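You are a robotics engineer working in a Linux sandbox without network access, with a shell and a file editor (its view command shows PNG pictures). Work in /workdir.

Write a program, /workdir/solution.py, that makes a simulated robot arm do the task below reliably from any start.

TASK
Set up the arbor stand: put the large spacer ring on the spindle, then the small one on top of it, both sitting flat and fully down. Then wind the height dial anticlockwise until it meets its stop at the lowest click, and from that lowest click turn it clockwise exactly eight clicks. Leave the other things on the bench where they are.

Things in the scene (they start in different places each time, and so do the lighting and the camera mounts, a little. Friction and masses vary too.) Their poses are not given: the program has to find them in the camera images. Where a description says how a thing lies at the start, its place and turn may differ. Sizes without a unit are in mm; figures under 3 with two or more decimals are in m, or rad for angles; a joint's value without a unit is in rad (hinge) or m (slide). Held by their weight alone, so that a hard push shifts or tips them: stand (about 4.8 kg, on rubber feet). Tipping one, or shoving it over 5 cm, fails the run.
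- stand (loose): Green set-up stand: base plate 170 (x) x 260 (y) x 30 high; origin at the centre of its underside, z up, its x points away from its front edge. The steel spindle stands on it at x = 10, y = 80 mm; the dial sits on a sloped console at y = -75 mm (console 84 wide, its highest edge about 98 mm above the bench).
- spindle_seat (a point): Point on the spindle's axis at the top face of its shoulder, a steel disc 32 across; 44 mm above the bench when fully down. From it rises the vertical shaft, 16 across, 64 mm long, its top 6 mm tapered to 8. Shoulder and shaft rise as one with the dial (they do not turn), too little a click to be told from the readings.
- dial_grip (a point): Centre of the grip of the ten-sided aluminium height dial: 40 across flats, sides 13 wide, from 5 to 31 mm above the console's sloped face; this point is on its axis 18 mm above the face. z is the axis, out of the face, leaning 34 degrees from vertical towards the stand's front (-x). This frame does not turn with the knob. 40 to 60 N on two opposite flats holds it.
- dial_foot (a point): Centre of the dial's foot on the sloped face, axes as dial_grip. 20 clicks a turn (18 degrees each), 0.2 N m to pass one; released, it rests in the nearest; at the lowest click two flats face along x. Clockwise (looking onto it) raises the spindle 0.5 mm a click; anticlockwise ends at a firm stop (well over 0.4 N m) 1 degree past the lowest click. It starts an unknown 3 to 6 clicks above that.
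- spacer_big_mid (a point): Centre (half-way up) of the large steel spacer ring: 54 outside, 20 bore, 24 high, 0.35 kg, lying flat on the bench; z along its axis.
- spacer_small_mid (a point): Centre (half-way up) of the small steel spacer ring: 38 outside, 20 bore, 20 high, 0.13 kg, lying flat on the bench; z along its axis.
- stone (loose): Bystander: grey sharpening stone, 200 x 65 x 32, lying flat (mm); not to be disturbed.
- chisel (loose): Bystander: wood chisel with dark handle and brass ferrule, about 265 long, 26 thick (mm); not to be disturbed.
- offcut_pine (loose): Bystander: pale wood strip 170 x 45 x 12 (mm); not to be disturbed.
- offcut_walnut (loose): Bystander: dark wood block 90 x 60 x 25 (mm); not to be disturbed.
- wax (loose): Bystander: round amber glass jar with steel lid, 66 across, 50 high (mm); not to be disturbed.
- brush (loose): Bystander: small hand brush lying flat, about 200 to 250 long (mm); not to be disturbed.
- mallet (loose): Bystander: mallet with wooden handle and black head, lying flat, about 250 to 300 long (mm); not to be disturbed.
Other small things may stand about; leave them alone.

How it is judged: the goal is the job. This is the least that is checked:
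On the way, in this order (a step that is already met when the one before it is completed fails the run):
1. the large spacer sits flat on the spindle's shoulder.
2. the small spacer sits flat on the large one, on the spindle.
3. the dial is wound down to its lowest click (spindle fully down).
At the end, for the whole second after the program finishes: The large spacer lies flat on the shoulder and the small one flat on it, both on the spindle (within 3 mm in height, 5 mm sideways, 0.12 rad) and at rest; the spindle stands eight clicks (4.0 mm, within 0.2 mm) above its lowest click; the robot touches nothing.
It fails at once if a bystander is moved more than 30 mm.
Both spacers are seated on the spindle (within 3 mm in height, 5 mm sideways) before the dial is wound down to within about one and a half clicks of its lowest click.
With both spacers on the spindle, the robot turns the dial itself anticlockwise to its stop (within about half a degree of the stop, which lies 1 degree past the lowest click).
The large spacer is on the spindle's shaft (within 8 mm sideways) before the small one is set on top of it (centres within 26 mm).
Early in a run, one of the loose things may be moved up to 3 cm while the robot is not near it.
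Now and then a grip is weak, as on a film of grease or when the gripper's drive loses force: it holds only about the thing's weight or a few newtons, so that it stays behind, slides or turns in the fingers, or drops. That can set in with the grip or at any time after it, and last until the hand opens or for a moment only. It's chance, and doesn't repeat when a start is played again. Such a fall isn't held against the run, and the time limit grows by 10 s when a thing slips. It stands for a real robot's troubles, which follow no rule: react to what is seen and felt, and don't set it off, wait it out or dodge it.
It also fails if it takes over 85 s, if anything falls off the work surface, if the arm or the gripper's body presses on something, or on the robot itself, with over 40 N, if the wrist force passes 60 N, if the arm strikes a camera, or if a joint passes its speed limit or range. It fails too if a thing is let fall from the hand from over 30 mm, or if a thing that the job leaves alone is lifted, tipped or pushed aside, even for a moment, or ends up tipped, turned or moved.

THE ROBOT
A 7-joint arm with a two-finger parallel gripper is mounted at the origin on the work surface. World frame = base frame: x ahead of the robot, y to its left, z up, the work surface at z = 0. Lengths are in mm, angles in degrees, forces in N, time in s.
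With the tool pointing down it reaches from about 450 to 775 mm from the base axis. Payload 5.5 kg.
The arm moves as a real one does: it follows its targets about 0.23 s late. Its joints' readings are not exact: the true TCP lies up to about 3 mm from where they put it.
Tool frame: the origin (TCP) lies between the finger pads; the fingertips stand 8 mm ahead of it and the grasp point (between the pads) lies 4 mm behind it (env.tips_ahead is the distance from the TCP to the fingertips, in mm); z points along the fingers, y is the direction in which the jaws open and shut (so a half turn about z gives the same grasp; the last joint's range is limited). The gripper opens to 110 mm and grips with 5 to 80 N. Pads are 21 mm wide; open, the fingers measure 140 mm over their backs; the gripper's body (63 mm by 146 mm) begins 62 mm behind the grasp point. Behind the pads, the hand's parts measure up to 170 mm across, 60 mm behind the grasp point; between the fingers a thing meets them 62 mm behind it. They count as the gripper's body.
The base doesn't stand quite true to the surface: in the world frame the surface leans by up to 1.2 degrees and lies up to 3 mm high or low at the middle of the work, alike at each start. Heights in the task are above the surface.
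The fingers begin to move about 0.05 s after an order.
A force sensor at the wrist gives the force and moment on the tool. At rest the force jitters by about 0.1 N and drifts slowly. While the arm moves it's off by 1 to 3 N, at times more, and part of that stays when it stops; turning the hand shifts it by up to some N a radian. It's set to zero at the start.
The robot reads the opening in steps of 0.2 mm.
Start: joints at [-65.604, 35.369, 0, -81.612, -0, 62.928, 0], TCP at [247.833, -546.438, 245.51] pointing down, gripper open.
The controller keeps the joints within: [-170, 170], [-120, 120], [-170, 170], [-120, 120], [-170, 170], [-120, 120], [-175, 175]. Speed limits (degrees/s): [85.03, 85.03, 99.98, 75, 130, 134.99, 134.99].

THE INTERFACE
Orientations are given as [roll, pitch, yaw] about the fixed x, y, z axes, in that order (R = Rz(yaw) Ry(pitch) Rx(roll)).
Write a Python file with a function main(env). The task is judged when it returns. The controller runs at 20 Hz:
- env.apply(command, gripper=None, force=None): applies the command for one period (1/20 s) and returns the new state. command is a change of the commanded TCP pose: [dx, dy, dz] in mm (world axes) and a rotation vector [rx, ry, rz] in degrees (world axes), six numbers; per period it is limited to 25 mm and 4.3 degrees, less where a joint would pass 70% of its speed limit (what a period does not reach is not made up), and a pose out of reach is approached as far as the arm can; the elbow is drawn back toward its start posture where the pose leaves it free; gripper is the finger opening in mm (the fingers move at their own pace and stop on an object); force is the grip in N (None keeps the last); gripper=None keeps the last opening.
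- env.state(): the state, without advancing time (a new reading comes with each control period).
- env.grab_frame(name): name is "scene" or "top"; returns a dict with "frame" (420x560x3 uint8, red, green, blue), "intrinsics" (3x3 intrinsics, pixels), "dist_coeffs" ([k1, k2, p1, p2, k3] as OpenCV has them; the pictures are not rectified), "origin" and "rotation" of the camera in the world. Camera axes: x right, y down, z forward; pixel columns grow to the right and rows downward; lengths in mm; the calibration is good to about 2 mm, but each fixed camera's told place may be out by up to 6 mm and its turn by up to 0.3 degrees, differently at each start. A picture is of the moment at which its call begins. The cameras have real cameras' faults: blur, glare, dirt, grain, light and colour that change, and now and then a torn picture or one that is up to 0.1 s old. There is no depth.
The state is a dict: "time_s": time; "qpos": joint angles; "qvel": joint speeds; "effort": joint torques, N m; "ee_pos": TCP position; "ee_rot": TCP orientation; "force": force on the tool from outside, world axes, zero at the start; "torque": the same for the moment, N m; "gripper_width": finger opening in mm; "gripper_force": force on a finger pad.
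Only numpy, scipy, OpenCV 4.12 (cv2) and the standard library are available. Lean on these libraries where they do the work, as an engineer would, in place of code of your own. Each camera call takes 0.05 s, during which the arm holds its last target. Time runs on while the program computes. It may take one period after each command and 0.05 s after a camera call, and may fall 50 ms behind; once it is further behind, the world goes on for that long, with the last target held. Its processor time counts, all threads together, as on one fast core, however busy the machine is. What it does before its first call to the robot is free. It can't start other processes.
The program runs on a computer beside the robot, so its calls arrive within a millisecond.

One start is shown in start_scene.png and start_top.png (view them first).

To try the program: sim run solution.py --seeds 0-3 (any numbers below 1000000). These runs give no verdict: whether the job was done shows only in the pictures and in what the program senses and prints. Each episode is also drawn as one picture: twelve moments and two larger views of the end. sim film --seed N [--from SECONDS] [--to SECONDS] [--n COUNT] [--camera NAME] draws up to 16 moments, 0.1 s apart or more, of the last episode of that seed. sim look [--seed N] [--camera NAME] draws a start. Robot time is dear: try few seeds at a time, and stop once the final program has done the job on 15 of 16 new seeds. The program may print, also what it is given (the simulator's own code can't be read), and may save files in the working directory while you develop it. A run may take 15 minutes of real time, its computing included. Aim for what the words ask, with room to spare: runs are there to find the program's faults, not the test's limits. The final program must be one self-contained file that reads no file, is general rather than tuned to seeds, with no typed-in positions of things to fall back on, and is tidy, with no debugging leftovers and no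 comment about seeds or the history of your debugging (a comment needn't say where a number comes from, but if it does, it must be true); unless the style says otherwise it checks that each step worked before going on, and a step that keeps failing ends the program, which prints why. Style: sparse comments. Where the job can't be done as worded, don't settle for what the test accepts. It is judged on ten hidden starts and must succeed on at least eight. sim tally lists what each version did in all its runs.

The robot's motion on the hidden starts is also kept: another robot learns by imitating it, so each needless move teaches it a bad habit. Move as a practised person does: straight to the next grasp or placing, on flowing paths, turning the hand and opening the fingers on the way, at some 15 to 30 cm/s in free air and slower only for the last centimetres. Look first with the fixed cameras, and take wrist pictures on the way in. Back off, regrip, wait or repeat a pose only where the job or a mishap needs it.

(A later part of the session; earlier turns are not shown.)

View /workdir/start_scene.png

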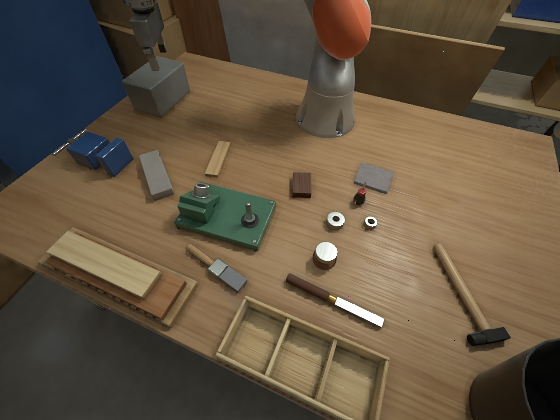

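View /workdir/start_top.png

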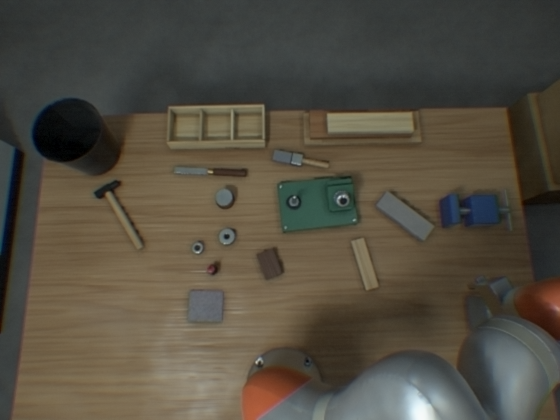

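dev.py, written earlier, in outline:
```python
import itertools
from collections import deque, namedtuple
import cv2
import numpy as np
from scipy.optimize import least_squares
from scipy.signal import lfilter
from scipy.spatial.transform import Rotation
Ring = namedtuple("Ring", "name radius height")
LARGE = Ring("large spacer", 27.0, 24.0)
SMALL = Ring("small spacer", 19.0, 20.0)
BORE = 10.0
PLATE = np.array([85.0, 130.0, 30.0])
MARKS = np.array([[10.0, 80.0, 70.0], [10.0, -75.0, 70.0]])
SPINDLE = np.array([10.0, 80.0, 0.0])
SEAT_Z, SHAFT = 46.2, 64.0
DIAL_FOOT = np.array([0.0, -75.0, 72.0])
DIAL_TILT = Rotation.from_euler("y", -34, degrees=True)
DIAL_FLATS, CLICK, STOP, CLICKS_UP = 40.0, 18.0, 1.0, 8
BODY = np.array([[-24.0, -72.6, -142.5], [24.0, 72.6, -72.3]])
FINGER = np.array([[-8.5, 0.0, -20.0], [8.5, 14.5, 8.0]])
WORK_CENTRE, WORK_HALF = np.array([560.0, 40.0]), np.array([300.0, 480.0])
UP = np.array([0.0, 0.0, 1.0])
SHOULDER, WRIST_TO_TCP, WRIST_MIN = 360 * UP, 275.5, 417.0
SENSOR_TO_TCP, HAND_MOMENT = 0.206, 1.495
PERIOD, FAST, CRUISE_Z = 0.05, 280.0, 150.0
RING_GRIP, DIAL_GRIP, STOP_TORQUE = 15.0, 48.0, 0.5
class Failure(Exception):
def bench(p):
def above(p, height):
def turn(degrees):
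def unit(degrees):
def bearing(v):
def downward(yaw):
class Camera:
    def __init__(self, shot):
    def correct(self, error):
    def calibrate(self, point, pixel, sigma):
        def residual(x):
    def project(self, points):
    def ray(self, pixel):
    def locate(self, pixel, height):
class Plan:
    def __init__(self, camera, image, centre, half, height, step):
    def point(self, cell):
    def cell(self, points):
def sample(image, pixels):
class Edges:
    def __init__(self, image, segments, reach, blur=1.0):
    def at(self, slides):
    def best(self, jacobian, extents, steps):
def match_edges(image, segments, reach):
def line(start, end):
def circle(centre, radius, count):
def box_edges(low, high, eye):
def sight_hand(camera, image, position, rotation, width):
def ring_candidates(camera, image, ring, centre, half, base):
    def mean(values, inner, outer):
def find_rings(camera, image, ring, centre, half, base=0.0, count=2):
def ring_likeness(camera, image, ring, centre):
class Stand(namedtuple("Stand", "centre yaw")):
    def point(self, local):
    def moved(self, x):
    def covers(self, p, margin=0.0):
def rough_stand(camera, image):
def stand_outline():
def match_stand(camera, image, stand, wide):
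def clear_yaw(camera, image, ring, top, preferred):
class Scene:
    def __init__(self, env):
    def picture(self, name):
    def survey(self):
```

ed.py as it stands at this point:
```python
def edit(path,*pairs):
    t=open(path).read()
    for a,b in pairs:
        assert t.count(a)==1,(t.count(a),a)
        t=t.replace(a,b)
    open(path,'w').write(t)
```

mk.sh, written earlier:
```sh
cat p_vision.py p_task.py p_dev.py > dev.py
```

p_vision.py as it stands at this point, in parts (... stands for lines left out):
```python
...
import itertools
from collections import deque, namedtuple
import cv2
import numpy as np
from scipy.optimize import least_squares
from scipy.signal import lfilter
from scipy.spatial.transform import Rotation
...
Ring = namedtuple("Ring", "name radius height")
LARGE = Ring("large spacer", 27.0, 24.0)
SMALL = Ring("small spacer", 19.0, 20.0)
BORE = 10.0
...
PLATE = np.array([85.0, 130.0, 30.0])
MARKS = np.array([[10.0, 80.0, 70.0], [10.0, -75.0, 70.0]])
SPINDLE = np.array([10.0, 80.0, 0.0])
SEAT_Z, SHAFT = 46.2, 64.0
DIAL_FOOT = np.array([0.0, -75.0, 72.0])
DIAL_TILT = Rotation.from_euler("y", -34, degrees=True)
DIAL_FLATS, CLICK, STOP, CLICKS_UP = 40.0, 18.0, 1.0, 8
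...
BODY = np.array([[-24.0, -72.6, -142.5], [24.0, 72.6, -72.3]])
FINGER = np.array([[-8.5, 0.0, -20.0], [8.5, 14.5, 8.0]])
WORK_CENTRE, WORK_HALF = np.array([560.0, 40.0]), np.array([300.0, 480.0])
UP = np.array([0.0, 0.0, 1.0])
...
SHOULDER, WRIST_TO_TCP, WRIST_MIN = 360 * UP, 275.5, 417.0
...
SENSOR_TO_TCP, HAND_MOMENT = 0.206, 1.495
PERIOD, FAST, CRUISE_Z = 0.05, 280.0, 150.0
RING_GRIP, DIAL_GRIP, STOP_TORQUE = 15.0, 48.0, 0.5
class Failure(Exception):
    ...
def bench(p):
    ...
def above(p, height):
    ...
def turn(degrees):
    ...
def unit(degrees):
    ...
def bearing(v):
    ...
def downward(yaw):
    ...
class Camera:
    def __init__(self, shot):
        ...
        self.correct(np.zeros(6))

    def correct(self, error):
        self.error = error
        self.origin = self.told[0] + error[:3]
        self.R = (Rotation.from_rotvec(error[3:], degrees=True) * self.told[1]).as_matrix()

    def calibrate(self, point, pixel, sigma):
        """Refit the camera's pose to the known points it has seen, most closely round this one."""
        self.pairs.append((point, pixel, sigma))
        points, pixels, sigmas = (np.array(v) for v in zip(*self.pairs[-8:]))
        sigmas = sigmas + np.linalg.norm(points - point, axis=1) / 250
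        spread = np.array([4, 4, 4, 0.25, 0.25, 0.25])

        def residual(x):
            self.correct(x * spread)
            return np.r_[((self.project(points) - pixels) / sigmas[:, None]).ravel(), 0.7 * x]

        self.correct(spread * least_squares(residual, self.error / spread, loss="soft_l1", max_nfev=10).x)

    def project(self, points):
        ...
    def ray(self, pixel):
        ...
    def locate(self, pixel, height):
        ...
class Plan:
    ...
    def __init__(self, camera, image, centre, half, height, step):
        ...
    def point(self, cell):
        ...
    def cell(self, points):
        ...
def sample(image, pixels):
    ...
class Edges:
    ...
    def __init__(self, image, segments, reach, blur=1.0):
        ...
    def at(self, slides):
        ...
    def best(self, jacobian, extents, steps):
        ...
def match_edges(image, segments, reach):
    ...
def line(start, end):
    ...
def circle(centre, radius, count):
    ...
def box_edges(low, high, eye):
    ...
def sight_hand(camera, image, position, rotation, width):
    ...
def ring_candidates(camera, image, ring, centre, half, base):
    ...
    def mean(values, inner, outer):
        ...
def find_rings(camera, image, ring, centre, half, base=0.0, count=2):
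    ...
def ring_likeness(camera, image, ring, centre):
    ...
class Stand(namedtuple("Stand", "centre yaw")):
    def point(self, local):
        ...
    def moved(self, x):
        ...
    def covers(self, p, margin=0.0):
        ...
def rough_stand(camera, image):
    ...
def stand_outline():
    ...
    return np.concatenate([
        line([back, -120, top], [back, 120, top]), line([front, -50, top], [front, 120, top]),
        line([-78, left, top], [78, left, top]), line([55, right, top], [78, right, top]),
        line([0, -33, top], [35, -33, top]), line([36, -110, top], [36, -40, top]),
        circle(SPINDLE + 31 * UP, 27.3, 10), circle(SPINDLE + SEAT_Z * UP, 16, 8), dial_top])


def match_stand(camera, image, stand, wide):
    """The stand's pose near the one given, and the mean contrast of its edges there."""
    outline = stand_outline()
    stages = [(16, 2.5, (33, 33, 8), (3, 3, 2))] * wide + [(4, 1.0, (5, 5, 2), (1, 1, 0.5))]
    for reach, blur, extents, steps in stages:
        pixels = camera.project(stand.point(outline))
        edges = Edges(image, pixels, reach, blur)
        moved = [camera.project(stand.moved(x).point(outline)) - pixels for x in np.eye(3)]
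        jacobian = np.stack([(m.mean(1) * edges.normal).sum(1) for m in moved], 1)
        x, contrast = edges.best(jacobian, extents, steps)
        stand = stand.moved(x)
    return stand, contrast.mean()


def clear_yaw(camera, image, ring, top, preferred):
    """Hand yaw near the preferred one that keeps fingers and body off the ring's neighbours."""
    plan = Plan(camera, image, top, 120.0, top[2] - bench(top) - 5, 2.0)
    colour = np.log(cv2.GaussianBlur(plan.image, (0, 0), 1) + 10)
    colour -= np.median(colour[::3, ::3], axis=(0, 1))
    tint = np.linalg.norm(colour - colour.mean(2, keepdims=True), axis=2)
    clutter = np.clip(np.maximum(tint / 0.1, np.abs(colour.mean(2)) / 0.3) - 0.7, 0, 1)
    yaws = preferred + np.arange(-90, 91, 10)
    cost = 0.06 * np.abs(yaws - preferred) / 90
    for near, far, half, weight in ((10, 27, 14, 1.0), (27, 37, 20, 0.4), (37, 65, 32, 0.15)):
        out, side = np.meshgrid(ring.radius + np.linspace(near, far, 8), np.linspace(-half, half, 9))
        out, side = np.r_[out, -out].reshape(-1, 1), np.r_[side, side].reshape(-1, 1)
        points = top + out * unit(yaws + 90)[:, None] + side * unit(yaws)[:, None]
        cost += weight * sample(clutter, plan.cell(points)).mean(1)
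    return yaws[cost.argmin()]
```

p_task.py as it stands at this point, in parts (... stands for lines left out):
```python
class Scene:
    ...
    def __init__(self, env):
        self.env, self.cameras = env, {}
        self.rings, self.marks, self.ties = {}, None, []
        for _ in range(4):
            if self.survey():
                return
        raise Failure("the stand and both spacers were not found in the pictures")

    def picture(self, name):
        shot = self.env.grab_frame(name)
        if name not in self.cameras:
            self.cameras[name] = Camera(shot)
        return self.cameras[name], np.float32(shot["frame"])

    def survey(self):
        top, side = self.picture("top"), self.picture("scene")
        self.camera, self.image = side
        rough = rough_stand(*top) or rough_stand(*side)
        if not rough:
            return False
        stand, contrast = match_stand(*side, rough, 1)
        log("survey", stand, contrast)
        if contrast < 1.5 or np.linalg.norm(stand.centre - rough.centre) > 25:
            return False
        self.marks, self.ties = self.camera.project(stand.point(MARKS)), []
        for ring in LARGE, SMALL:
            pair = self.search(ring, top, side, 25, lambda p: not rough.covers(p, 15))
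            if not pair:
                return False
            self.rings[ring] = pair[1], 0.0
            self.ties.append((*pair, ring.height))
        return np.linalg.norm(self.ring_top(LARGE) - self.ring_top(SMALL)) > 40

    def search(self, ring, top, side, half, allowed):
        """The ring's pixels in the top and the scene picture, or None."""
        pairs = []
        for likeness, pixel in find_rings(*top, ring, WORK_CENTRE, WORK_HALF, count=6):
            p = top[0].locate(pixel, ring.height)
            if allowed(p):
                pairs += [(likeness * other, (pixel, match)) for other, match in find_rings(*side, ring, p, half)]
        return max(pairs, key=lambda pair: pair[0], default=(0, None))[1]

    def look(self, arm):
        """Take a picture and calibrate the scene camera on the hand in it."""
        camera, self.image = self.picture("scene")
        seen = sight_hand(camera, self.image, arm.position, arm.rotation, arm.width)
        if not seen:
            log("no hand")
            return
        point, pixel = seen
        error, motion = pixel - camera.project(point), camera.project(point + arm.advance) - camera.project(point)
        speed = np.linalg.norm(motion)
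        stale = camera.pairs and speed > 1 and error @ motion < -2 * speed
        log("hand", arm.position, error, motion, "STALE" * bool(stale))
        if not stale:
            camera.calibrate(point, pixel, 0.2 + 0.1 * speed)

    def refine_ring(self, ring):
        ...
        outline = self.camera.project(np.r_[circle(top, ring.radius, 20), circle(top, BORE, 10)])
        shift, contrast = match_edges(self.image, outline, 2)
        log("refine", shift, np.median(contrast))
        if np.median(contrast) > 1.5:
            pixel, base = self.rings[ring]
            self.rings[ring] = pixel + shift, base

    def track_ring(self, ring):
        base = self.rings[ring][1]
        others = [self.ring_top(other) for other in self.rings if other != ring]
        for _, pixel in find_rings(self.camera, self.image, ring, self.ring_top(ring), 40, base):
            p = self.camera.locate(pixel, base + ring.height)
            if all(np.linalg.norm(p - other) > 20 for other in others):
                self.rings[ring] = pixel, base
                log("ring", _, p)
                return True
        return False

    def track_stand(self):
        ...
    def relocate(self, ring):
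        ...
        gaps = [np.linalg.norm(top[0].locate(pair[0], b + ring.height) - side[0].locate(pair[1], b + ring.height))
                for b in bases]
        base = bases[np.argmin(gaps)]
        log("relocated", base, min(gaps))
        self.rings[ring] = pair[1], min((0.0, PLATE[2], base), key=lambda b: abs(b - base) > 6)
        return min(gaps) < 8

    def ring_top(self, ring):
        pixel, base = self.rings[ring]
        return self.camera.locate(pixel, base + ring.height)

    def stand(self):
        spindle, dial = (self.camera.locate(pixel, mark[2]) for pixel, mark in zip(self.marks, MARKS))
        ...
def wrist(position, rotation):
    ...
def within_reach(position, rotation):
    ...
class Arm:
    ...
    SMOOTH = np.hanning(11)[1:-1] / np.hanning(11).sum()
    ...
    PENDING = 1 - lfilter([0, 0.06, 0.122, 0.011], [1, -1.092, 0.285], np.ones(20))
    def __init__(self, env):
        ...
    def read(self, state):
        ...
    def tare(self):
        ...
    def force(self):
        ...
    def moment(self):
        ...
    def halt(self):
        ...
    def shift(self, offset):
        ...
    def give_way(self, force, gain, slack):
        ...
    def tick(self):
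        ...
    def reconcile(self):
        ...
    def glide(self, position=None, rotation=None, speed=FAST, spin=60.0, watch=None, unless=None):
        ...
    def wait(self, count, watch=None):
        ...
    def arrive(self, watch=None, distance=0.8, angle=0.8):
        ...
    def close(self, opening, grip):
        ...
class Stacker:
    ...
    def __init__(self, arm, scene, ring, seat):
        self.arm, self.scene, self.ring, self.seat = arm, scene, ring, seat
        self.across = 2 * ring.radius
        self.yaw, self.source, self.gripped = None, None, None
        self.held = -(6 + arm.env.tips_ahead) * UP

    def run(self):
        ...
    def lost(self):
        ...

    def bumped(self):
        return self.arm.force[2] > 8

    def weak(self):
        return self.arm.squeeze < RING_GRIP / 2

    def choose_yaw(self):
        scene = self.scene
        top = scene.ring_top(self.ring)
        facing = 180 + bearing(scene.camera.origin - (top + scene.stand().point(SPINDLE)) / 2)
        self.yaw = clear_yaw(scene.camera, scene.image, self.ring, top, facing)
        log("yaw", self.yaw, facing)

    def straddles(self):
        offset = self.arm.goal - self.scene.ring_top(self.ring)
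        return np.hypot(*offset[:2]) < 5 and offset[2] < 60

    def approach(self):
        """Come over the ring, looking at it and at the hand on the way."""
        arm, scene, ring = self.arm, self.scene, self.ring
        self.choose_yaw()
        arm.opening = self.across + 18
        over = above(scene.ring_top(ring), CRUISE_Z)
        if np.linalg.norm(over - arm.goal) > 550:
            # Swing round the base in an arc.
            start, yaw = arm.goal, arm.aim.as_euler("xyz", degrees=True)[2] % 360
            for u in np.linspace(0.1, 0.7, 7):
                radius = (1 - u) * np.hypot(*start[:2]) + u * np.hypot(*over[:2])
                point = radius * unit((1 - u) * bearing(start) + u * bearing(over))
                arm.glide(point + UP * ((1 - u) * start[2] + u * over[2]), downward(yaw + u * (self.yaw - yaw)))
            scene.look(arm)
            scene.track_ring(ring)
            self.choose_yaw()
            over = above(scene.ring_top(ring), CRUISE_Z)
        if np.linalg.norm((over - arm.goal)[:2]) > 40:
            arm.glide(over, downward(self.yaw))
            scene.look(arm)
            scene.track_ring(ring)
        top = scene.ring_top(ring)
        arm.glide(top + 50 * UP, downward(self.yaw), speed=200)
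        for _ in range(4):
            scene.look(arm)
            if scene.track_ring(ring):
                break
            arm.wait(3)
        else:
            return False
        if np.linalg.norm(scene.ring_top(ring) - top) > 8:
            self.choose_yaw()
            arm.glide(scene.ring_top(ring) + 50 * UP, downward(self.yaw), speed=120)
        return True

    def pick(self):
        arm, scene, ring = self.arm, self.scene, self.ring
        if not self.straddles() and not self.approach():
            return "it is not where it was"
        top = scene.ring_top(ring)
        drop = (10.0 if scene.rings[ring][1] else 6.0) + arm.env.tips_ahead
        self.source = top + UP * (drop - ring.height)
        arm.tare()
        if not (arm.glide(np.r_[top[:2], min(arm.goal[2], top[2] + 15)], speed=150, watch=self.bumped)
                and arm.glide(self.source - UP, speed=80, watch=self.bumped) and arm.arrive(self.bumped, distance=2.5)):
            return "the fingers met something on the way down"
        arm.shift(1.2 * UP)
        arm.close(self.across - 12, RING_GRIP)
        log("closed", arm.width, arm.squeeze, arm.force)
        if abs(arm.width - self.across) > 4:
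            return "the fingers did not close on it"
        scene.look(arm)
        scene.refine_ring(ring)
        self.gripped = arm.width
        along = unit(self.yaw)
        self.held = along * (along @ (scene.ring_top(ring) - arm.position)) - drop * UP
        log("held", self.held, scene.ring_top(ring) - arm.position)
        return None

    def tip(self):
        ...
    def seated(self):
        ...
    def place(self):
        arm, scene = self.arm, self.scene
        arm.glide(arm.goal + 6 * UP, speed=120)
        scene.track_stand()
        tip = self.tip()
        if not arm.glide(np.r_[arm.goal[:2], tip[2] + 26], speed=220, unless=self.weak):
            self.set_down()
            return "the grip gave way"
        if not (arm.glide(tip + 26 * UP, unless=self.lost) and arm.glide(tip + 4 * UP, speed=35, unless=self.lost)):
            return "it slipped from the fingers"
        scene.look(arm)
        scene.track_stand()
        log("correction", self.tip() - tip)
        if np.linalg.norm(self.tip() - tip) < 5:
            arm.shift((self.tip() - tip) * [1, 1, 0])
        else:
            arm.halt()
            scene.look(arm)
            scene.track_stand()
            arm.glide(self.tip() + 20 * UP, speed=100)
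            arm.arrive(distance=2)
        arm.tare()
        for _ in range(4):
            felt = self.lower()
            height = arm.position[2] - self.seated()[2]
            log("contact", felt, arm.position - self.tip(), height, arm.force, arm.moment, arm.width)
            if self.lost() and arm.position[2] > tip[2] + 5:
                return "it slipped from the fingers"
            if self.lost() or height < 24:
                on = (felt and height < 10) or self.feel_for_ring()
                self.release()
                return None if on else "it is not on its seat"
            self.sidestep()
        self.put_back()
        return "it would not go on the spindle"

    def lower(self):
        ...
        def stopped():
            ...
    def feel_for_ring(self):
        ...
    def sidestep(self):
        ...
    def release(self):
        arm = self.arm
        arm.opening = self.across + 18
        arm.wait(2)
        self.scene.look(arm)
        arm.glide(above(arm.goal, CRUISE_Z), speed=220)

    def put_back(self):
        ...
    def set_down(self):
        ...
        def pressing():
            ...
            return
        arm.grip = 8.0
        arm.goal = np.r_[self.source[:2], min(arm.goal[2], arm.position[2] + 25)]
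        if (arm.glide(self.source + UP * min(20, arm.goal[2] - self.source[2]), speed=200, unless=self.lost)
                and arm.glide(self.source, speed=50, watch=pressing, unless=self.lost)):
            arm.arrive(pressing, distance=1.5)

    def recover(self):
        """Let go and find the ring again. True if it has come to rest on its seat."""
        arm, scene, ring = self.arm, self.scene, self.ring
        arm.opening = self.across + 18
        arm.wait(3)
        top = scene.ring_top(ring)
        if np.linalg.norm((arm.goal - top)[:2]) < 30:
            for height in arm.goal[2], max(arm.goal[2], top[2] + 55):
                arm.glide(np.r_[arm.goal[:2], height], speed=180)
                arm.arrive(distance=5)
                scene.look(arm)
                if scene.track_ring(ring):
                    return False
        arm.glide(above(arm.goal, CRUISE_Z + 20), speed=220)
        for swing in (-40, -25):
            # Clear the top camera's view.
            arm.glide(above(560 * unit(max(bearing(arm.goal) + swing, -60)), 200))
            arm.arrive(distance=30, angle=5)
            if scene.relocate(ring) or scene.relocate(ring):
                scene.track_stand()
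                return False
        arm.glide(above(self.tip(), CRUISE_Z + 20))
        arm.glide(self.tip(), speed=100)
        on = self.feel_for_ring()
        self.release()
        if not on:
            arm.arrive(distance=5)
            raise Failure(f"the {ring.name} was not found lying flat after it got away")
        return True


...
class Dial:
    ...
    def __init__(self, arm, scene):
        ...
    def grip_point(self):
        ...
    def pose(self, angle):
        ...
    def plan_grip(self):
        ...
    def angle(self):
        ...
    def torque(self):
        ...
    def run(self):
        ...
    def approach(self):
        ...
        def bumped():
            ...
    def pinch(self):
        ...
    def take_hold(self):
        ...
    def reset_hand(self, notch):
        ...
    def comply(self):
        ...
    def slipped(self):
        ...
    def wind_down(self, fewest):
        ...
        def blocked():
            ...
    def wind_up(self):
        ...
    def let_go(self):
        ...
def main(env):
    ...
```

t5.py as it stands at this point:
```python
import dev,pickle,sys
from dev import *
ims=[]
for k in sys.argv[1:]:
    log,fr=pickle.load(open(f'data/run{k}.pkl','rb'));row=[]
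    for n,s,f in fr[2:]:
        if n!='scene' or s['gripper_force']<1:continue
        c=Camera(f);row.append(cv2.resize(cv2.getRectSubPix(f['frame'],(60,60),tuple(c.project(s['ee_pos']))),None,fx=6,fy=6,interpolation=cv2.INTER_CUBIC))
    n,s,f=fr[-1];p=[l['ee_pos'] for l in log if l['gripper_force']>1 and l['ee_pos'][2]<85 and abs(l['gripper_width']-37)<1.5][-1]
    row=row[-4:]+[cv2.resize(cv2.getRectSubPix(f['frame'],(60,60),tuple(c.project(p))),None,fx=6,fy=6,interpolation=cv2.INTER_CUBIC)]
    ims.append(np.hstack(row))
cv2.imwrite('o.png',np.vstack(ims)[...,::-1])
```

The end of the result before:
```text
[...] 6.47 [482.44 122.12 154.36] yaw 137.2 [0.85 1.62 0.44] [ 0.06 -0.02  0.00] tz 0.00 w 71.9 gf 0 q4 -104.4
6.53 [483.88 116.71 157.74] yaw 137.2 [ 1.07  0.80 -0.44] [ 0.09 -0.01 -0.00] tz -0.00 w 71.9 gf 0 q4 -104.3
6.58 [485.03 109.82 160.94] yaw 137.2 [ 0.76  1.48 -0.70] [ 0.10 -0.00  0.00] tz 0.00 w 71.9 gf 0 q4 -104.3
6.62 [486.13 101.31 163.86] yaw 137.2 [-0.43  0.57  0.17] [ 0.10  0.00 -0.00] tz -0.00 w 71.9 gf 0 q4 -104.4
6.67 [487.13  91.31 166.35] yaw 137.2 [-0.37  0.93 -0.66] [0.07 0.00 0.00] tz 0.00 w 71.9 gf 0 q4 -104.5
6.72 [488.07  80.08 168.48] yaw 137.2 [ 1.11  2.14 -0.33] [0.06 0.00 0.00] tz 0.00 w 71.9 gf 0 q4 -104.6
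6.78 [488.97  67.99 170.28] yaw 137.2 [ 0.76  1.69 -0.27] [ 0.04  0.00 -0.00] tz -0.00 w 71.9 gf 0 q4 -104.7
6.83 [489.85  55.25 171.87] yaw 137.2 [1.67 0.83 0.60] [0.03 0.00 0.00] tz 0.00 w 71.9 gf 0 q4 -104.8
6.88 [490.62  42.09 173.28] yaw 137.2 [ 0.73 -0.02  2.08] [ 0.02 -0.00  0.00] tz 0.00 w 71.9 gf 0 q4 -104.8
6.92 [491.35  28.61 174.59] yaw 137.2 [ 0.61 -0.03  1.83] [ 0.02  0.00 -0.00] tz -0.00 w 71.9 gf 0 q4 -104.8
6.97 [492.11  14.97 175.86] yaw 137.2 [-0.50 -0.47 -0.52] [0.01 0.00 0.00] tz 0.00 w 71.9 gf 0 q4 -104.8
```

```bash
cd /workdir; cat > t8.py <<'E'
import dev,pickle,sys
from dev import *
log,fr=pickle.load(open(f'data/run{sys.argv[1]}.pkl','rb'))
i=[k for k,f in enumerate(fr) if f[0]=='top'][1]
ims=[np.float32(fr[k][2]['frame']) for k in (i,i+1)]
cv2.imwrite('o.png',np.hstack([cv2.resize(im[110:330,130:430],None,fx=3,fy=3,interpolation=cv2.INTER_CUBIC) for im in ims]).clip(0,255).astype(np.uint8)[...,::-1])
E
python3 t8.py 70085
```

View /workdir/o.png

View /workdir/pics/film_45_1.png

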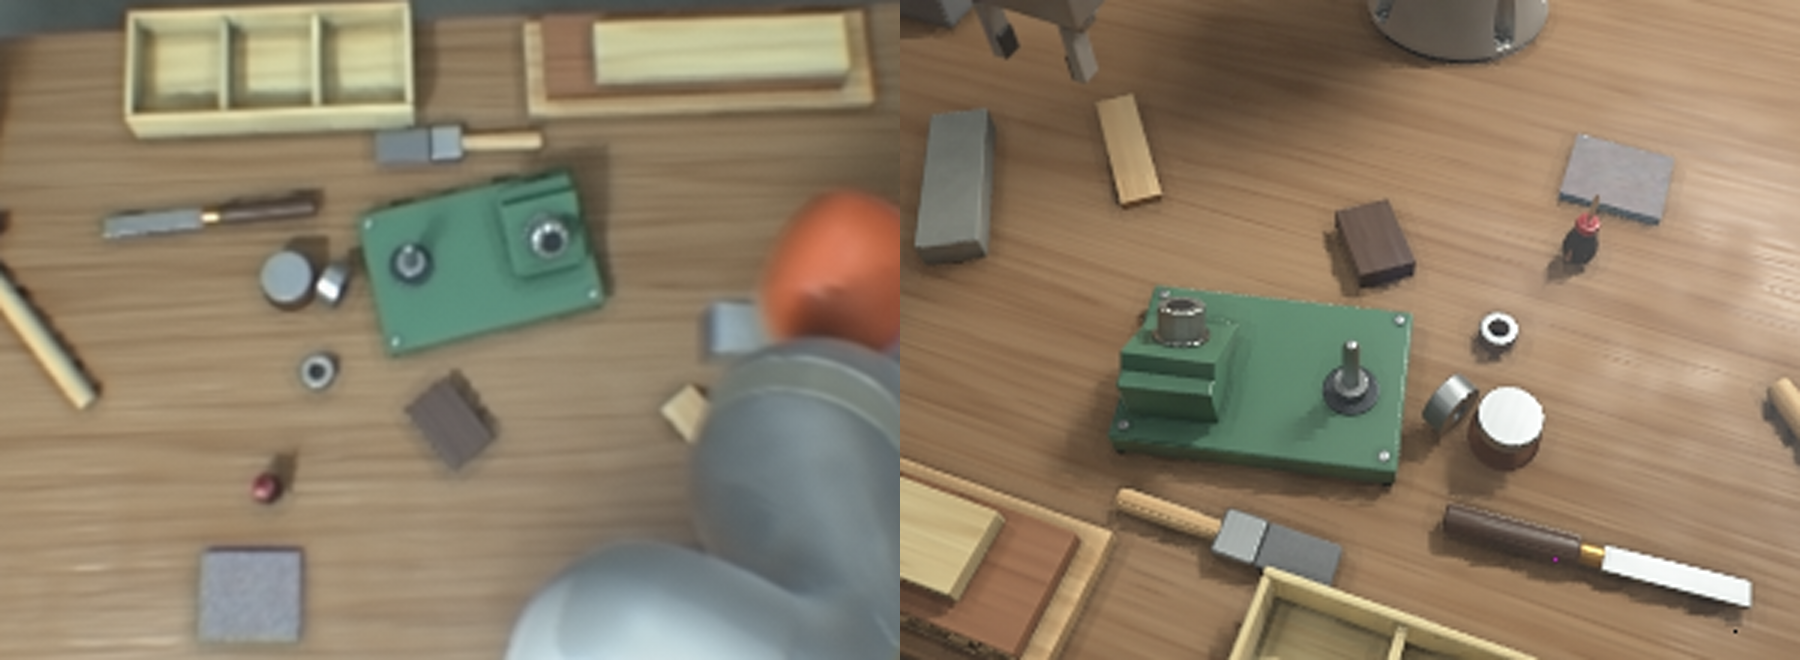

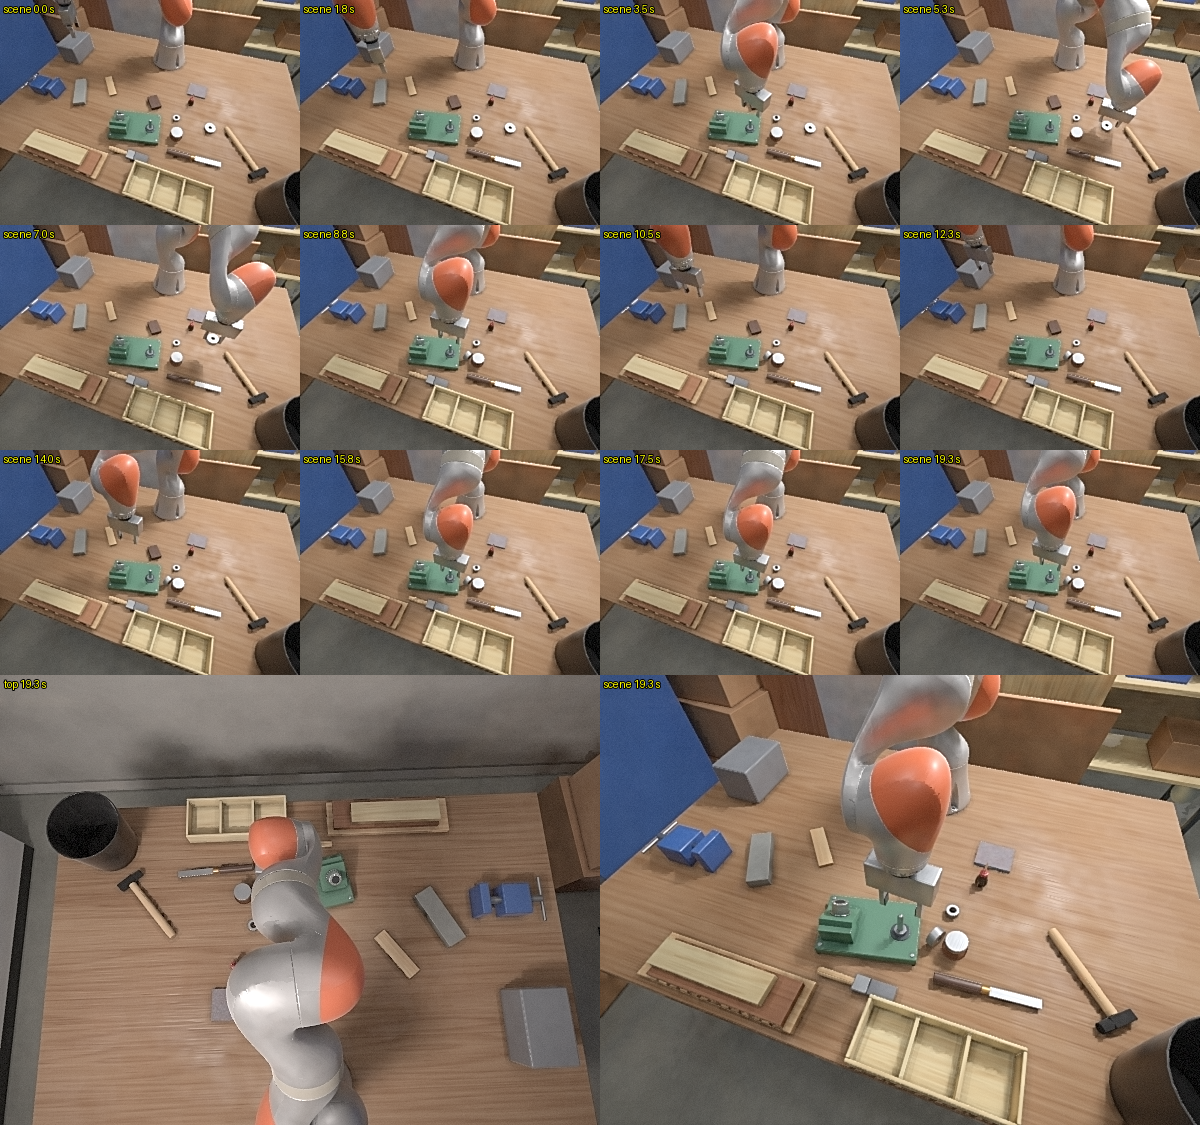

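```bash
cd /workdir; python3 - <<'E'
from ed import edit
edit('p_vision.py',
('''    def calibrate(self, point, pixel, sigma):
        """Refit the camera's pose to the known points it has seen, most closely round this one."""
        self.pairs.append((point, pixel, sigma))
        points, pixels, sigmas = (np.array(v) for v in zip(*self.pairs[-8:]))
        sigmas = sigmas + np.linalg.norm(points - point, axis=1) / 250
''','''    def calibrate(self, place):
        """Refit the camera's pose to the known points it has seen, most closely to those near a place."""
        if not self.pairs:
            return
        points, pixels, sigmas = (np.array(v) for v in zip(*self.pairs))
        sigmas = sigmas + np.linalg.norm((points - place)[:, :2], axis=1) / 200
'''),
('''def match_stand(camera, image, stand, wide):
    """The stand's pose near the one given, and the mean contrast of its edges there."""
    outline = stand_outline()
    stages = [(16, 2.5, (33, 33, 8), (3, 3, 2))] * wide + [(4, 1.0, (5, 5, 2), (1, 1, 0.5))]
    for reach, blur, extents, steps in stages:
''','''def stand_contrast(camera, image, stand):
    pixels = camera.project(stand.point(stand_outline()))
    return Edges(image, pixels, 4).at(np.zeros((len(pixels), 1))).mean()


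def match_stand(camera, image, stand):
    """The pose near the given one that lays the stand's outline on the picture."""
    outline = stand_outline()
    for reach, blur, extents, steps in (16, 2.5, (33, 33, 8), (3, 3, 2)), (4, 1.0, (5, 5, 2), (1, 1, 0.5)):
'''),
('''        x, contrast = edges.best(jacobian, extents, steps)
        stand = stand.moved(x)
    return stand, contrast.mean()
''','''        stand = stand.moved(edges.best(jacobian, extents, steps)[0])
    return stand
'''),
("top, preferred):","top, preferred, refused):"),
('''    cost = 0.06 * np.abs(yaws - preferred) / 90
''','''    cost = 0.06 * np.abs(yaws - preferred) / 90 + sum(np.abs(yaws - yaw) < 30 for yaw in refused)
'''),
)
t=open('p_task.py').read()
def rep(start,end,new):
    global t
    a=t.index(start);b=t.index(end,a);t=t[:a]+new+t[b:]
rep('        for _ in range(4):\n            if self.survey','    def picture','''        for finder in "top", "top", "scene", "top", "scene":
            if self.survey(finder):
                return
        raise Failure("the stand and both spacers were not found in the pictures")

''')
rep('    def survey','    def search','''    def survey(self, finder):
        top, side = self.picture(finder), self.picture("scene")
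        self.camera, self.image = side
        rough = rough_stand(*top) or rough_stand(*side)
        if not rough:
            return False
        stand = match_stand(*side, rough)
        if stand_contrast(*side, stand) < 1.5 or np.linalg.norm(stand.centre - rough.centre) > 25:
            return False
        self.rings, self.marks, self.ties = {}, self.camera.project(stand.point(MARKS)), []
        for ring in LARGE, SMALL:
            pair = self.search(ring, top, side, 25, lambda p: not stand.covers(p, 15))
            if not pair:
                return False
            self.rings[ring] = pair[1], 0.0
            if finder == "top":
                self.ties.append((*pair, ring.height))
        return True

''')
rep('    def track_ring','    def shows' if 0 else '    def ring_top','''    def track_ring(self, ring, reach=40):
        known, base = self.ring_top(ring), self.rings[ring][1]
        for likeness, pixel in find_rings(self.camera, self.image, ring, known, reach, base):
            p = self.camera.locate(pixel, base + ring.height)
            if self.vacant(p, ring) and (likeness > 1.7 or np.linalg.norm(p - known) < 6):
                self.rings[ring] = pixel, base
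                log("ring", likeness, p)
                return True
        log("NO RING")
        return False

    def track_stand(self):
        """Take a new pose for the stand only if it fits the picture clearly better."""
        view, known = (self.camera, self.image), self.stand()
        found = match_stand(*view, rough_stand(*view) or known)
        log("stand", stand_contrast(*view, found) / stand_contrast(*view, known), found.centre - known.centre, found.yaw - known.yaw)
        if stand_contrast(*view, found) > 1.08 * stand_contrast(*view, known):
            self.marks = self.camera.project(found.point(MARKS))

    def relocate(self, ring):
        """Find a fallen ring and the height of what it lies on, with both cameras."""
        top, side = self.picture("top"), self.picture("scene")
        _, self.image = side
        top[0].pairs = [(self.camera.locate(pixel, height), seen, 0.3) for seen, pixel, height in self.ties]
        top[0].calibrate(self.ring_top(ring))
        fixed = self.stand().point(np.array([SPINDLE, DIAL_FOOT]))
        pair = self.search(ring, top, side, 55, lambda p: np.linalg.norm((fixed - p)[:, :2], axis=1).min() > 38)
        if not pair:
            return False
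        bases = np.arange(0.0, 60.0)
        gaps = [np.linalg.norm(top[0].locate(pair[0], b + ring.height) - side[0].locate(pair[1], b + ring.height))
                for b in bases]
        log("relocated", bases[np.argmin(gaps)], min(gaps))
        if min(gaps) > 8:
            return False
        base = bases[np.argmin(gaps)]
        self.rings[ring] = pair[1], next(b for b in (0.0, PLATE[2], base) if abs(b - base) < 6)
        return True

    def vacant(self, p, ring):
        """Whether p is clear of the other ring."""
        return all(np.linalg.norm(p - self.ring_top(other)) > 22 for other in self.rings if other != ring)

''')
rep('    def choose_yaw','    def pick','''    def choose_yaw(self):
        """Choose the grasp's direction, anew whenever the ring has moved."""
        scene = self.scene
        top = scene.ring_top(self.ring)
        if self.chosen_for is None or np.linalg.norm(top - self.chosen_for) > 12:
            facing = 180 + bearing(scene.camera.origin - (top + scene.stand().point(SPINDLE)) / 2)
            self.yaw = clear_yaw(scene.camera, scene.image, self.ring, top, facing, self.refused)
            self.chosen_for = top
            log("yaw", self.yaw, facing)

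    def straddles(self):
        offset = self.arm.goal - self.scene.ring_top(self.ring)
        return self.chosen_for is not None and np.hypot(*offset[:2]) < 5 and offset[2] < 60

    def sight_ring(self):
        self.scene.look(self.arm)
        seen = self.scene.track_ring(self.ring)
        self.choose_yaw()
        return seen

    def approach(self):
        """Come over the ring, looking at it and at the hand on the way. False if it is not seen."""
        arm, scene, ring = self.arm, self.scene, self.ring
        scene.track_ring(ring)
        self.choose_yaw()
        arm.opening = self.across + 18
        over = above(scene.ring_top(ring), CRUISE_Z)
        if arm.goal[2] < scene.ring_top(ring)[2] + 40:
            arm.glide(np.r_[arm.goal[:2], scene.ring_top(ring)[2] + 50], speed=180)
        if abs(bearing(over) - bearing(arm.goal)) > 60:
            # Swing round the base in an arc, then judge the grasp from a fresh picture.
            start, yaw = arm.goal, arm.aim.as_euler("xyz", degrees=True)[2] % 360
            for u in np.linspace(0.1, 0.7, 7):
                radius = (1 - u) * np.hypot(*start[:2]) + u * np.hypot(*over[:2])
                point = radius * unit((1 - u) * bearing(start) + u * bearing(over))
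                arm.glide(point + UP * ((1 - u) * start[2] + u * over[2]), downward(yaw + u * (self.yaw - yaw)))
            self.chosen_for = None
            self.sight_ring()
        if np.linalg.norm((over - arm.goal)[:2]) > 40:
            arm.glide(above(scene.ring_top(ring), CRUISE_Z), downward(self.yaw))
            self.sight_ring()
        top, yaw = scene.ring_top(ring), self.yaw
        arm.glide(top + 50 * UP, downward(yaw), speed=200)
        for _ in range(4):
            if self.sight_ring():
                if np.linalg.norm(scene.ring_top(ring) - top) > 8 or self.yaw != yaw:
                    arm.glide(scene.ring_top(ring) + 50 * UP, downward(self.yaw), speed=120)
                return True
            arm.wait(3)
        return False

''')
rep('    def recover','        arm.glide(above(arm.goal, CRUISE_Z + 20)','''    def recover(self):
        """Let go and find the ring again. True if it has come to rest on its seat."""
        arm, scene, ring = self.arm, self.scene, self.ring
        arm.opening = self.across + 18
        top = scene.ring_top(ring)
        if np.linalg.norm((arm.position - top)[:2]) < 40:
            # It is most likely to have stayed, or fallen, where it was taken from.
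            low = arm.goal[2] < top[2] + 55
            arm.goal = arm.goal if low else np.r_[top[:2], arm.goal[2]]
            for height in arm.goal[2], max(arm.goal[2], top[2] + 55):
                arm.glide(np.r_[arm.goal[:2], height], speed=180)
                arm.wait(6)
                scene.look(arm)
                if scene.track_ring(ring, reach=20):
                    return False
''')
open('p_task.py','w').write(t)
edit('p_task.py',
("            if allowed(p):","            if allowed(p) and self.vacant(p, ring):"),
("            camera.calibrate(point, pixel, 0.2 + 0.1 * speed)","            camera.pairs.append((point, pixel, 0.2 + 0.1 * speed))\n            camera.calibrate(point)"),
("self.yaw, self.source, self.gripped = None, None, None","self.yaw, self.chosen_for, self.refused = None, None, []\n        self.source, self.gripped = None, None"),
('''        if not (arm.glide(np.r_[top[:2], min(arm.goal[2], top[2] + 15)], speed=150, watch=self.bumped)
                and arm.glide(self.source - UP, speed=80, watch=self.bumped) and arm.arrive(self.bumped, distance=2.5)):
            return "the fingers met something on the way down"
''','''        clear = (arm.glide(np.r_[top[:2], min(arm.goal[2], top[2] + 15)], speed=150, watch=self.bumped)
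                 and arm.glide(self.source - UP, speed=80, watch=self.bumped) and arm.arrive(self.bumped, distance=2.5))
        if not clear and arm.position[2] > self.source[2] + 4:
            arm.shift(3 * UP)
            self.refused.append(self.yaw)
            self.chosen_for = None
            return "the fingers met something on the way down"
'''),
('''        arm.glide(arm.goal + 6 * UP, speed=120)
        scene.track_stand()
''','''        arm.glide(arm.goal + 6 * UP, speed=120)
        scene.track_stand()
        scene.camera.calibrate(self.tip())
'''),
('''        arm.glide(above(arm.goal, CRUISE_Z), speed=220)

''','''        arm.glide(above(arm.goal, CRUISE_Z), speed=220)

'''),
('''        scene.track_ring(ring)
        self.choose_yaw()
        arm.opening''','''        scene.camera.calibrate(scene.ring_top(ring))
        scene.track_ring(ring)
        self.choose_yaw()
        arm.opening'''),
)
E
cat > flt.sh <<'E'
cut -c1-170 $1 | grep -v -E "^ +[0-9.]+ (hand.*\] $|ring|yaw|refine|closed|survey|stand (1.0[0-3]*|0.9[0-9]*) )|printed:|drawn"
E
sh mk.sh; sim run dev.py --seeds 2,11,22,23,14,15 > out2.txt; sh flt.sh out2.txt
```

```text
seed 2: ran (29.36 s, 0.26 s of it while the program computed)
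  peaks (forces smoothed over 0.04 s; joint_speed as a share of its limit): {'wrist_N': 17.65, 'joint_speed': 0.67}
    5.11 held [  1.45  -0.93 -14.  ] [ 0.87 -1.84 10.16]
    5.16 stand 1.5102003 [ 9.61 27.05] 0.05
    7.36 stand 1.0057018 [-0.05  0.57] -0.21
    7.36 correction [ 1.25 -1.85 -0.  ]
    9.46 contact True [  0.06  -0.09 -63.74] 0.26 [-3.39  1.01 15.1 ] [-0.1  -0.19 -0.  ] 53.76
    13.16 held [  0.  -0. -14.] [-0.09 -0.15  6.02]
    13.21 stand 1.0081419 [0.13 0.57] 0.06
    15.91 stand 1.0159198 [-0.23  0.65] -0.23
    15.91 correction [ 0.02 -0.02  0.  ]
    17.66 contact True [  0.07  -0.05 -39.71] 0.29 [-3.05  0.72 14.78] [-0.07 -0.11 -0.01] 38.3
    18.11 dial plan 0.0 2 16
    21.06 pinch 12 40.1 8.01 3.64 0.02 [0.93 1.51 0.94]
    24.11 stop 235.64 234.0 -0.6 39.65
    done: both spacers seated, dial eight clicks above its lowest
    saved run 73529 Fmax 19.2 at 20.56 q4 -118.4 q7 70
seed 11: ran (39.93 s, 0.18 s of it while the program computed)
  peaks (forces smoothed over 0.04 s; joint_speed as a share of its limit): {'wrist_N': 20.83, 'joint_speed': 0.35}
    5.33 held [  1.35   0.47 -14.  ] [ 1.26  0.7  10.15]
    5.38 stand 1.0025663 [ 0.27 -0.4 ] 0.04
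    7.73 stand 1.0041541 [-0.24 -0.45] 0.13
    7.73 correction [ 1.69 -0.36  0.01]
    9.88 contact True [  0.04  -0.02 -64.51] -0.51 [-5.2   2.37 23.67] [-0.14 -0.08  0.01] 54.43
    13.73 held [  1.12   0.24 -14.  ] [ 1.27 -0.48  6.13]
    13.78 stand 1.0129573 [-0.12 -1.5 ] 0.33
    16.58 stand 1.0182385 [-0.27 -1.41] 0.19
    16.58 correction [-0.01  0.03  0.  ]
    18.43 contact True [  0.1   -0.02 -40.5 ] -0.5 [-4.09  2.07 20.73] [-0.13 -0.09  0.  ] 38.08
    18.88 dial plan -16.0 5 12
    23.43 pinch 14 40.1 8.0 2.25 0.0 [ 3.46 -0.78  2.88]
    27.33 stop 163.68 162.0 -0.83 39.65
    33.93 pinch 14 39.87 7.98 2.49 0.0 [5.12 2.29 4.28]
    done: both spacers seated, dial eight clicks above its lowest
    saved run 73672 Fmax 22.8 at 9.93 q4 -118.9 q7 28
seed 22: ran (30.4 s, 0.2 s of it while the program computed)
  peaks (forces smoothed over 0.04 s; joint_speed as a share of its limit): {'wrist_N': 16.33, 'joint_speed': 0.45}
    4.35 hand [495.04 288.62 159.34] [-2.4  0. ] [5.8  0.14] STALE
    4.80 hand [448.63 379.71 140.76] [-1.9 -0.9] [2.56 1.02] STALE
    6.10 held [ -1.16   0.01 -14.  ] [-1.18 -1.05 10.02]
    6.15 stand 1.0060229 [ 0.05 -0.26] -0.04
    9.00 correction [1.23 0.08 0.01]
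    11.05 contact True [  0.05   0.02 -63.71] 0.29 [-4.01  1.02 16.53] [-0.15 -0.2   0.01] 53.31
    14.25 held [  1.2    0.23 -14.  ] [1.21 0.19 6.01]
    16.50 stand 1.0010983 [ 0.4  -0.01] 0.07
    16.50 correction [-0.12 -0.16 -0.  ]
    18.25 contact True [  0.09  -0.04 -39.64] 0.36 [-3.92  1.37 17.85] [-0.23 -0.15  0.  ] 36.74
    18.70 dial plan 0.0 2 16
    22.10 pinch 11 40.1 8.0 3.57 0.01 [0.66 1.26 0.83]
    25.15 stop 235.64 234.0 -0.91 39.65
    done: both spacers seated, dial eight clicks above its lowest
    saved run 73534 Fmax 18.4 at 21.65 q4 -118.8 q7 63
seed 23: ran (40.69 s, 0.24 s of it while the program computed)
  peaks (forces smoothed over 0.04 s; joint_speed as a share of its limit): {'wrist_N': 22.97, 'joint_speed': 0.41}
    6.18 held [ -1.32   0.77 -14.  ] [-0.8   1.67 10.05]
    6.23 stand 1.0051762 [-0.55 -0.49] 0.06
    9.03 stand 1.0034204 [-0.17  0.06] -0.21
    9.03 correction [ 0.61 -9.24 -0.03]
    9.14 stand 1.0045568 [-0.22  0.52] -0.37
    12.59 contact True [  0.51   0.66 -64.35] -0.35 [-5.02  2.51 27.5 ] [ 0.02 -0.07  0.03] 52.64
    15.64 held [ -0.68  -0.18 -14.  ] [-0.69 -0.15  6.  ]
    17.64 stand 1.0087745 [0.25 0.28] -0.29
    17.64 correction [-0.   -0.24 -0.  ]
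    19.44 contact True [  0.03  -0.04 -40.19] -0.19 [-3.58  1.26 15.67] [-0.14 -0.13  0.  ] 38.3
    19.89 dial plan -14.0 6 13
    23.99 pinch 11 41.44 8.02 3.96 0.01 [3.06 0.72 2.42]
    25.24 pinch 4 40.1 8.02 -2.67 -0.03 [2.95 0.68 2.41]
    28.84 stop 199.08 198.0 -0.71 39.65
    35.69 pinch 10 39.87 8.0 3.09 -0.05 [2.79 1.99 2.73]
    done: both spacers seated, dial eight clicks above its lowest
    saved run 73686 Fmax 24.1 at 12.59 q4 -118.9 q7 74
seed 14: ran (30.2 s, 0.2 s of it while the program computed)
  peaks (forces smoothed over 0.04 s; joint_speed as a share of its limit): {'wrist_N': 20.22, 'joint_speed': 0.57}
    5.30 held [  0.72   0.08 -14.  ] [ 0.83 -0.95 10.12]
    5.35 stand 1.0012678 [-0.08  0.03] -0.1
    7.75 correction [-0.57 -2.42 -0.01]
    9.85 contact True [  0.15   0.37 -63.9 ] 0.1 [-5.36  3.65 23.01] [-0.15 -0.07  0.02] 52.64
    13.70 held [  1.03   0.16 -14.  ] [ 1.17 -0.75  6.01]
    13.75 stand 1.0026418 [-0.13 -0.26] -0.02
    16.60 correction [ 0.04 -0.05 -0.  ]
    18.35 contact True [  0.17  -0.01 -39.48] 0.52 [-4.93  1.59 21.4 ] [-0.02 -0.15  0.  ] 36.96
    18.80 dial plan 0.0 2 16
    21.95 pinch 12 39.87 8.0 3.87 0.01 [0.41 1.64 1.02]
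    24.95 stop 235.02 234.0 -0.63 39.65
    done: both spacers seated, dial eight clicks above its lowest
    saved run 74028 Fmax 21.1 at 9.85 q4 -99.4 q7 89
seed 15: ran (32.19 s, 0.19 s of it while the program computed)
  peaks (forces smoothed over 0.04 s; joint_speed as a share of its limit): {'wrist_N': 17.43, 'joint_speed': 0.55}
    5.04 held [ -0.26   0.   -14.  ] [-0.27 -1.76 10.04]
    5.09 stand 1.0018576 [-0.02  0.13] -0.07
    6.99 stand 1.0021209 [0.25 0.2 ] 0.02
    6.99 correction [-0.05 -0.49 -0.  ]
    8.99 contact True [  0.13   0.32 -63.2 ] 0.8 [-4.63  2.44 19.66] [-0.05 -0.19  0.02] 53.54
    12.74 held [  0.48  -0.05 -14.  ] [ 0.47 -0.11  6.12]
    12.79 stand 1.0124246 [ 0.24 -0.07] -0.19
    15.49 stand 1.0160888 [ 0.6  -0.21] -0.17
    15.49 correction [-0.02  0.02 -0.  ]
    17.84 contact False [  0.12   0.45 -44.28] -4.28 [-0.61  2.02  1.92] [-0.07 -0.13  0.  ] 36.29
    18.74 feel 36.29
    19.19 dial plan 0.0 2 16
    22.49 pinch 13 41.44 8.01 3.0 0.04 [1.23 1.71 1.11]
    23.64 pinch 4 39.87 8.0 -1.15 -0.03 [1.23 1.7  1.11]
    26.94 stop 271.02 270.0 -0.62 39.65
    done: both spacers seated, dial eight clicks above its lowest
    saved run 74145 Fmax 17.7 at 22.09 q4 -119.0 q7 48
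6 run
```

```bash
cd /workdir; sed -n '/^seed 23:/,/^seed 14:/p' out2.txt | grep hand | head -7; python3 - <<'E'
import pickle,numpy as np,cv2
from scipy.spatial.transform import Rotation as R
im=np.full((900,1600,3),255,np.uint8)
for j,k in enumerate((73534,74028,73672)):
    log,fr=pickle.load(open(f'data/run{k}.pkl','rb'))
    T=np.array([l['time_s'] for l in log]);P=np.array([l['ee_pos'] for l in log]);r=R.from_euler('xyz',[l['ee_rot'] for l in log],degrees=True)
    v=np.linalg.norm(np.diff(P,axis=0),axis=1)/np.diff(T);w=np.degrees((r[1:]*r[:-1].inv()).magnitude())/np.diff(T)
    for y,c in ((v*.8,(0,0,0)),(w*2,(0,0,255)),(P[1:,2],(255,0,0)),(np.array([l['gripper_width'] for l in log[1:]]),(0,160,0))):
        cv2.polylines(im,[np.int32(np.c_[T[1:]*40,290+300*j-y])],False,c)
    for t in range(0,40,2): cv2.putText(im,str(t),(t*40,299+300*j),0,.35,(0,0,0))
cv2.imwrite('o.png',im)
E
```

View /workdir/o.png

```text
    3.13 hand [611.92 -29.07 188.05] [-2.1 -1.9] [5.42 2.69] 
    4.43 hand [526.12 301.44 158.72] [2.4 0.6] [5.97 0.54] 
    4.88 hand [488.92 390.89 140.85] [-0.6  0. ] [2.15 1.26] 
    6.18 hand [482.18 404.69  12.83] [-0.3  0.5] [-0.03  0.02] 
    9.03 hand [571.37   0.59 139.82] [3.2 1.3] [-0.59  0.32] 
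    9.08 hand [571.37   0.59 139.82] [-0.2  0.7] [-0.58  0.31] 
    12.74 hand [573.19 -10.94  57.39] [ 0.3 -0.3] [-0.  0.]
```

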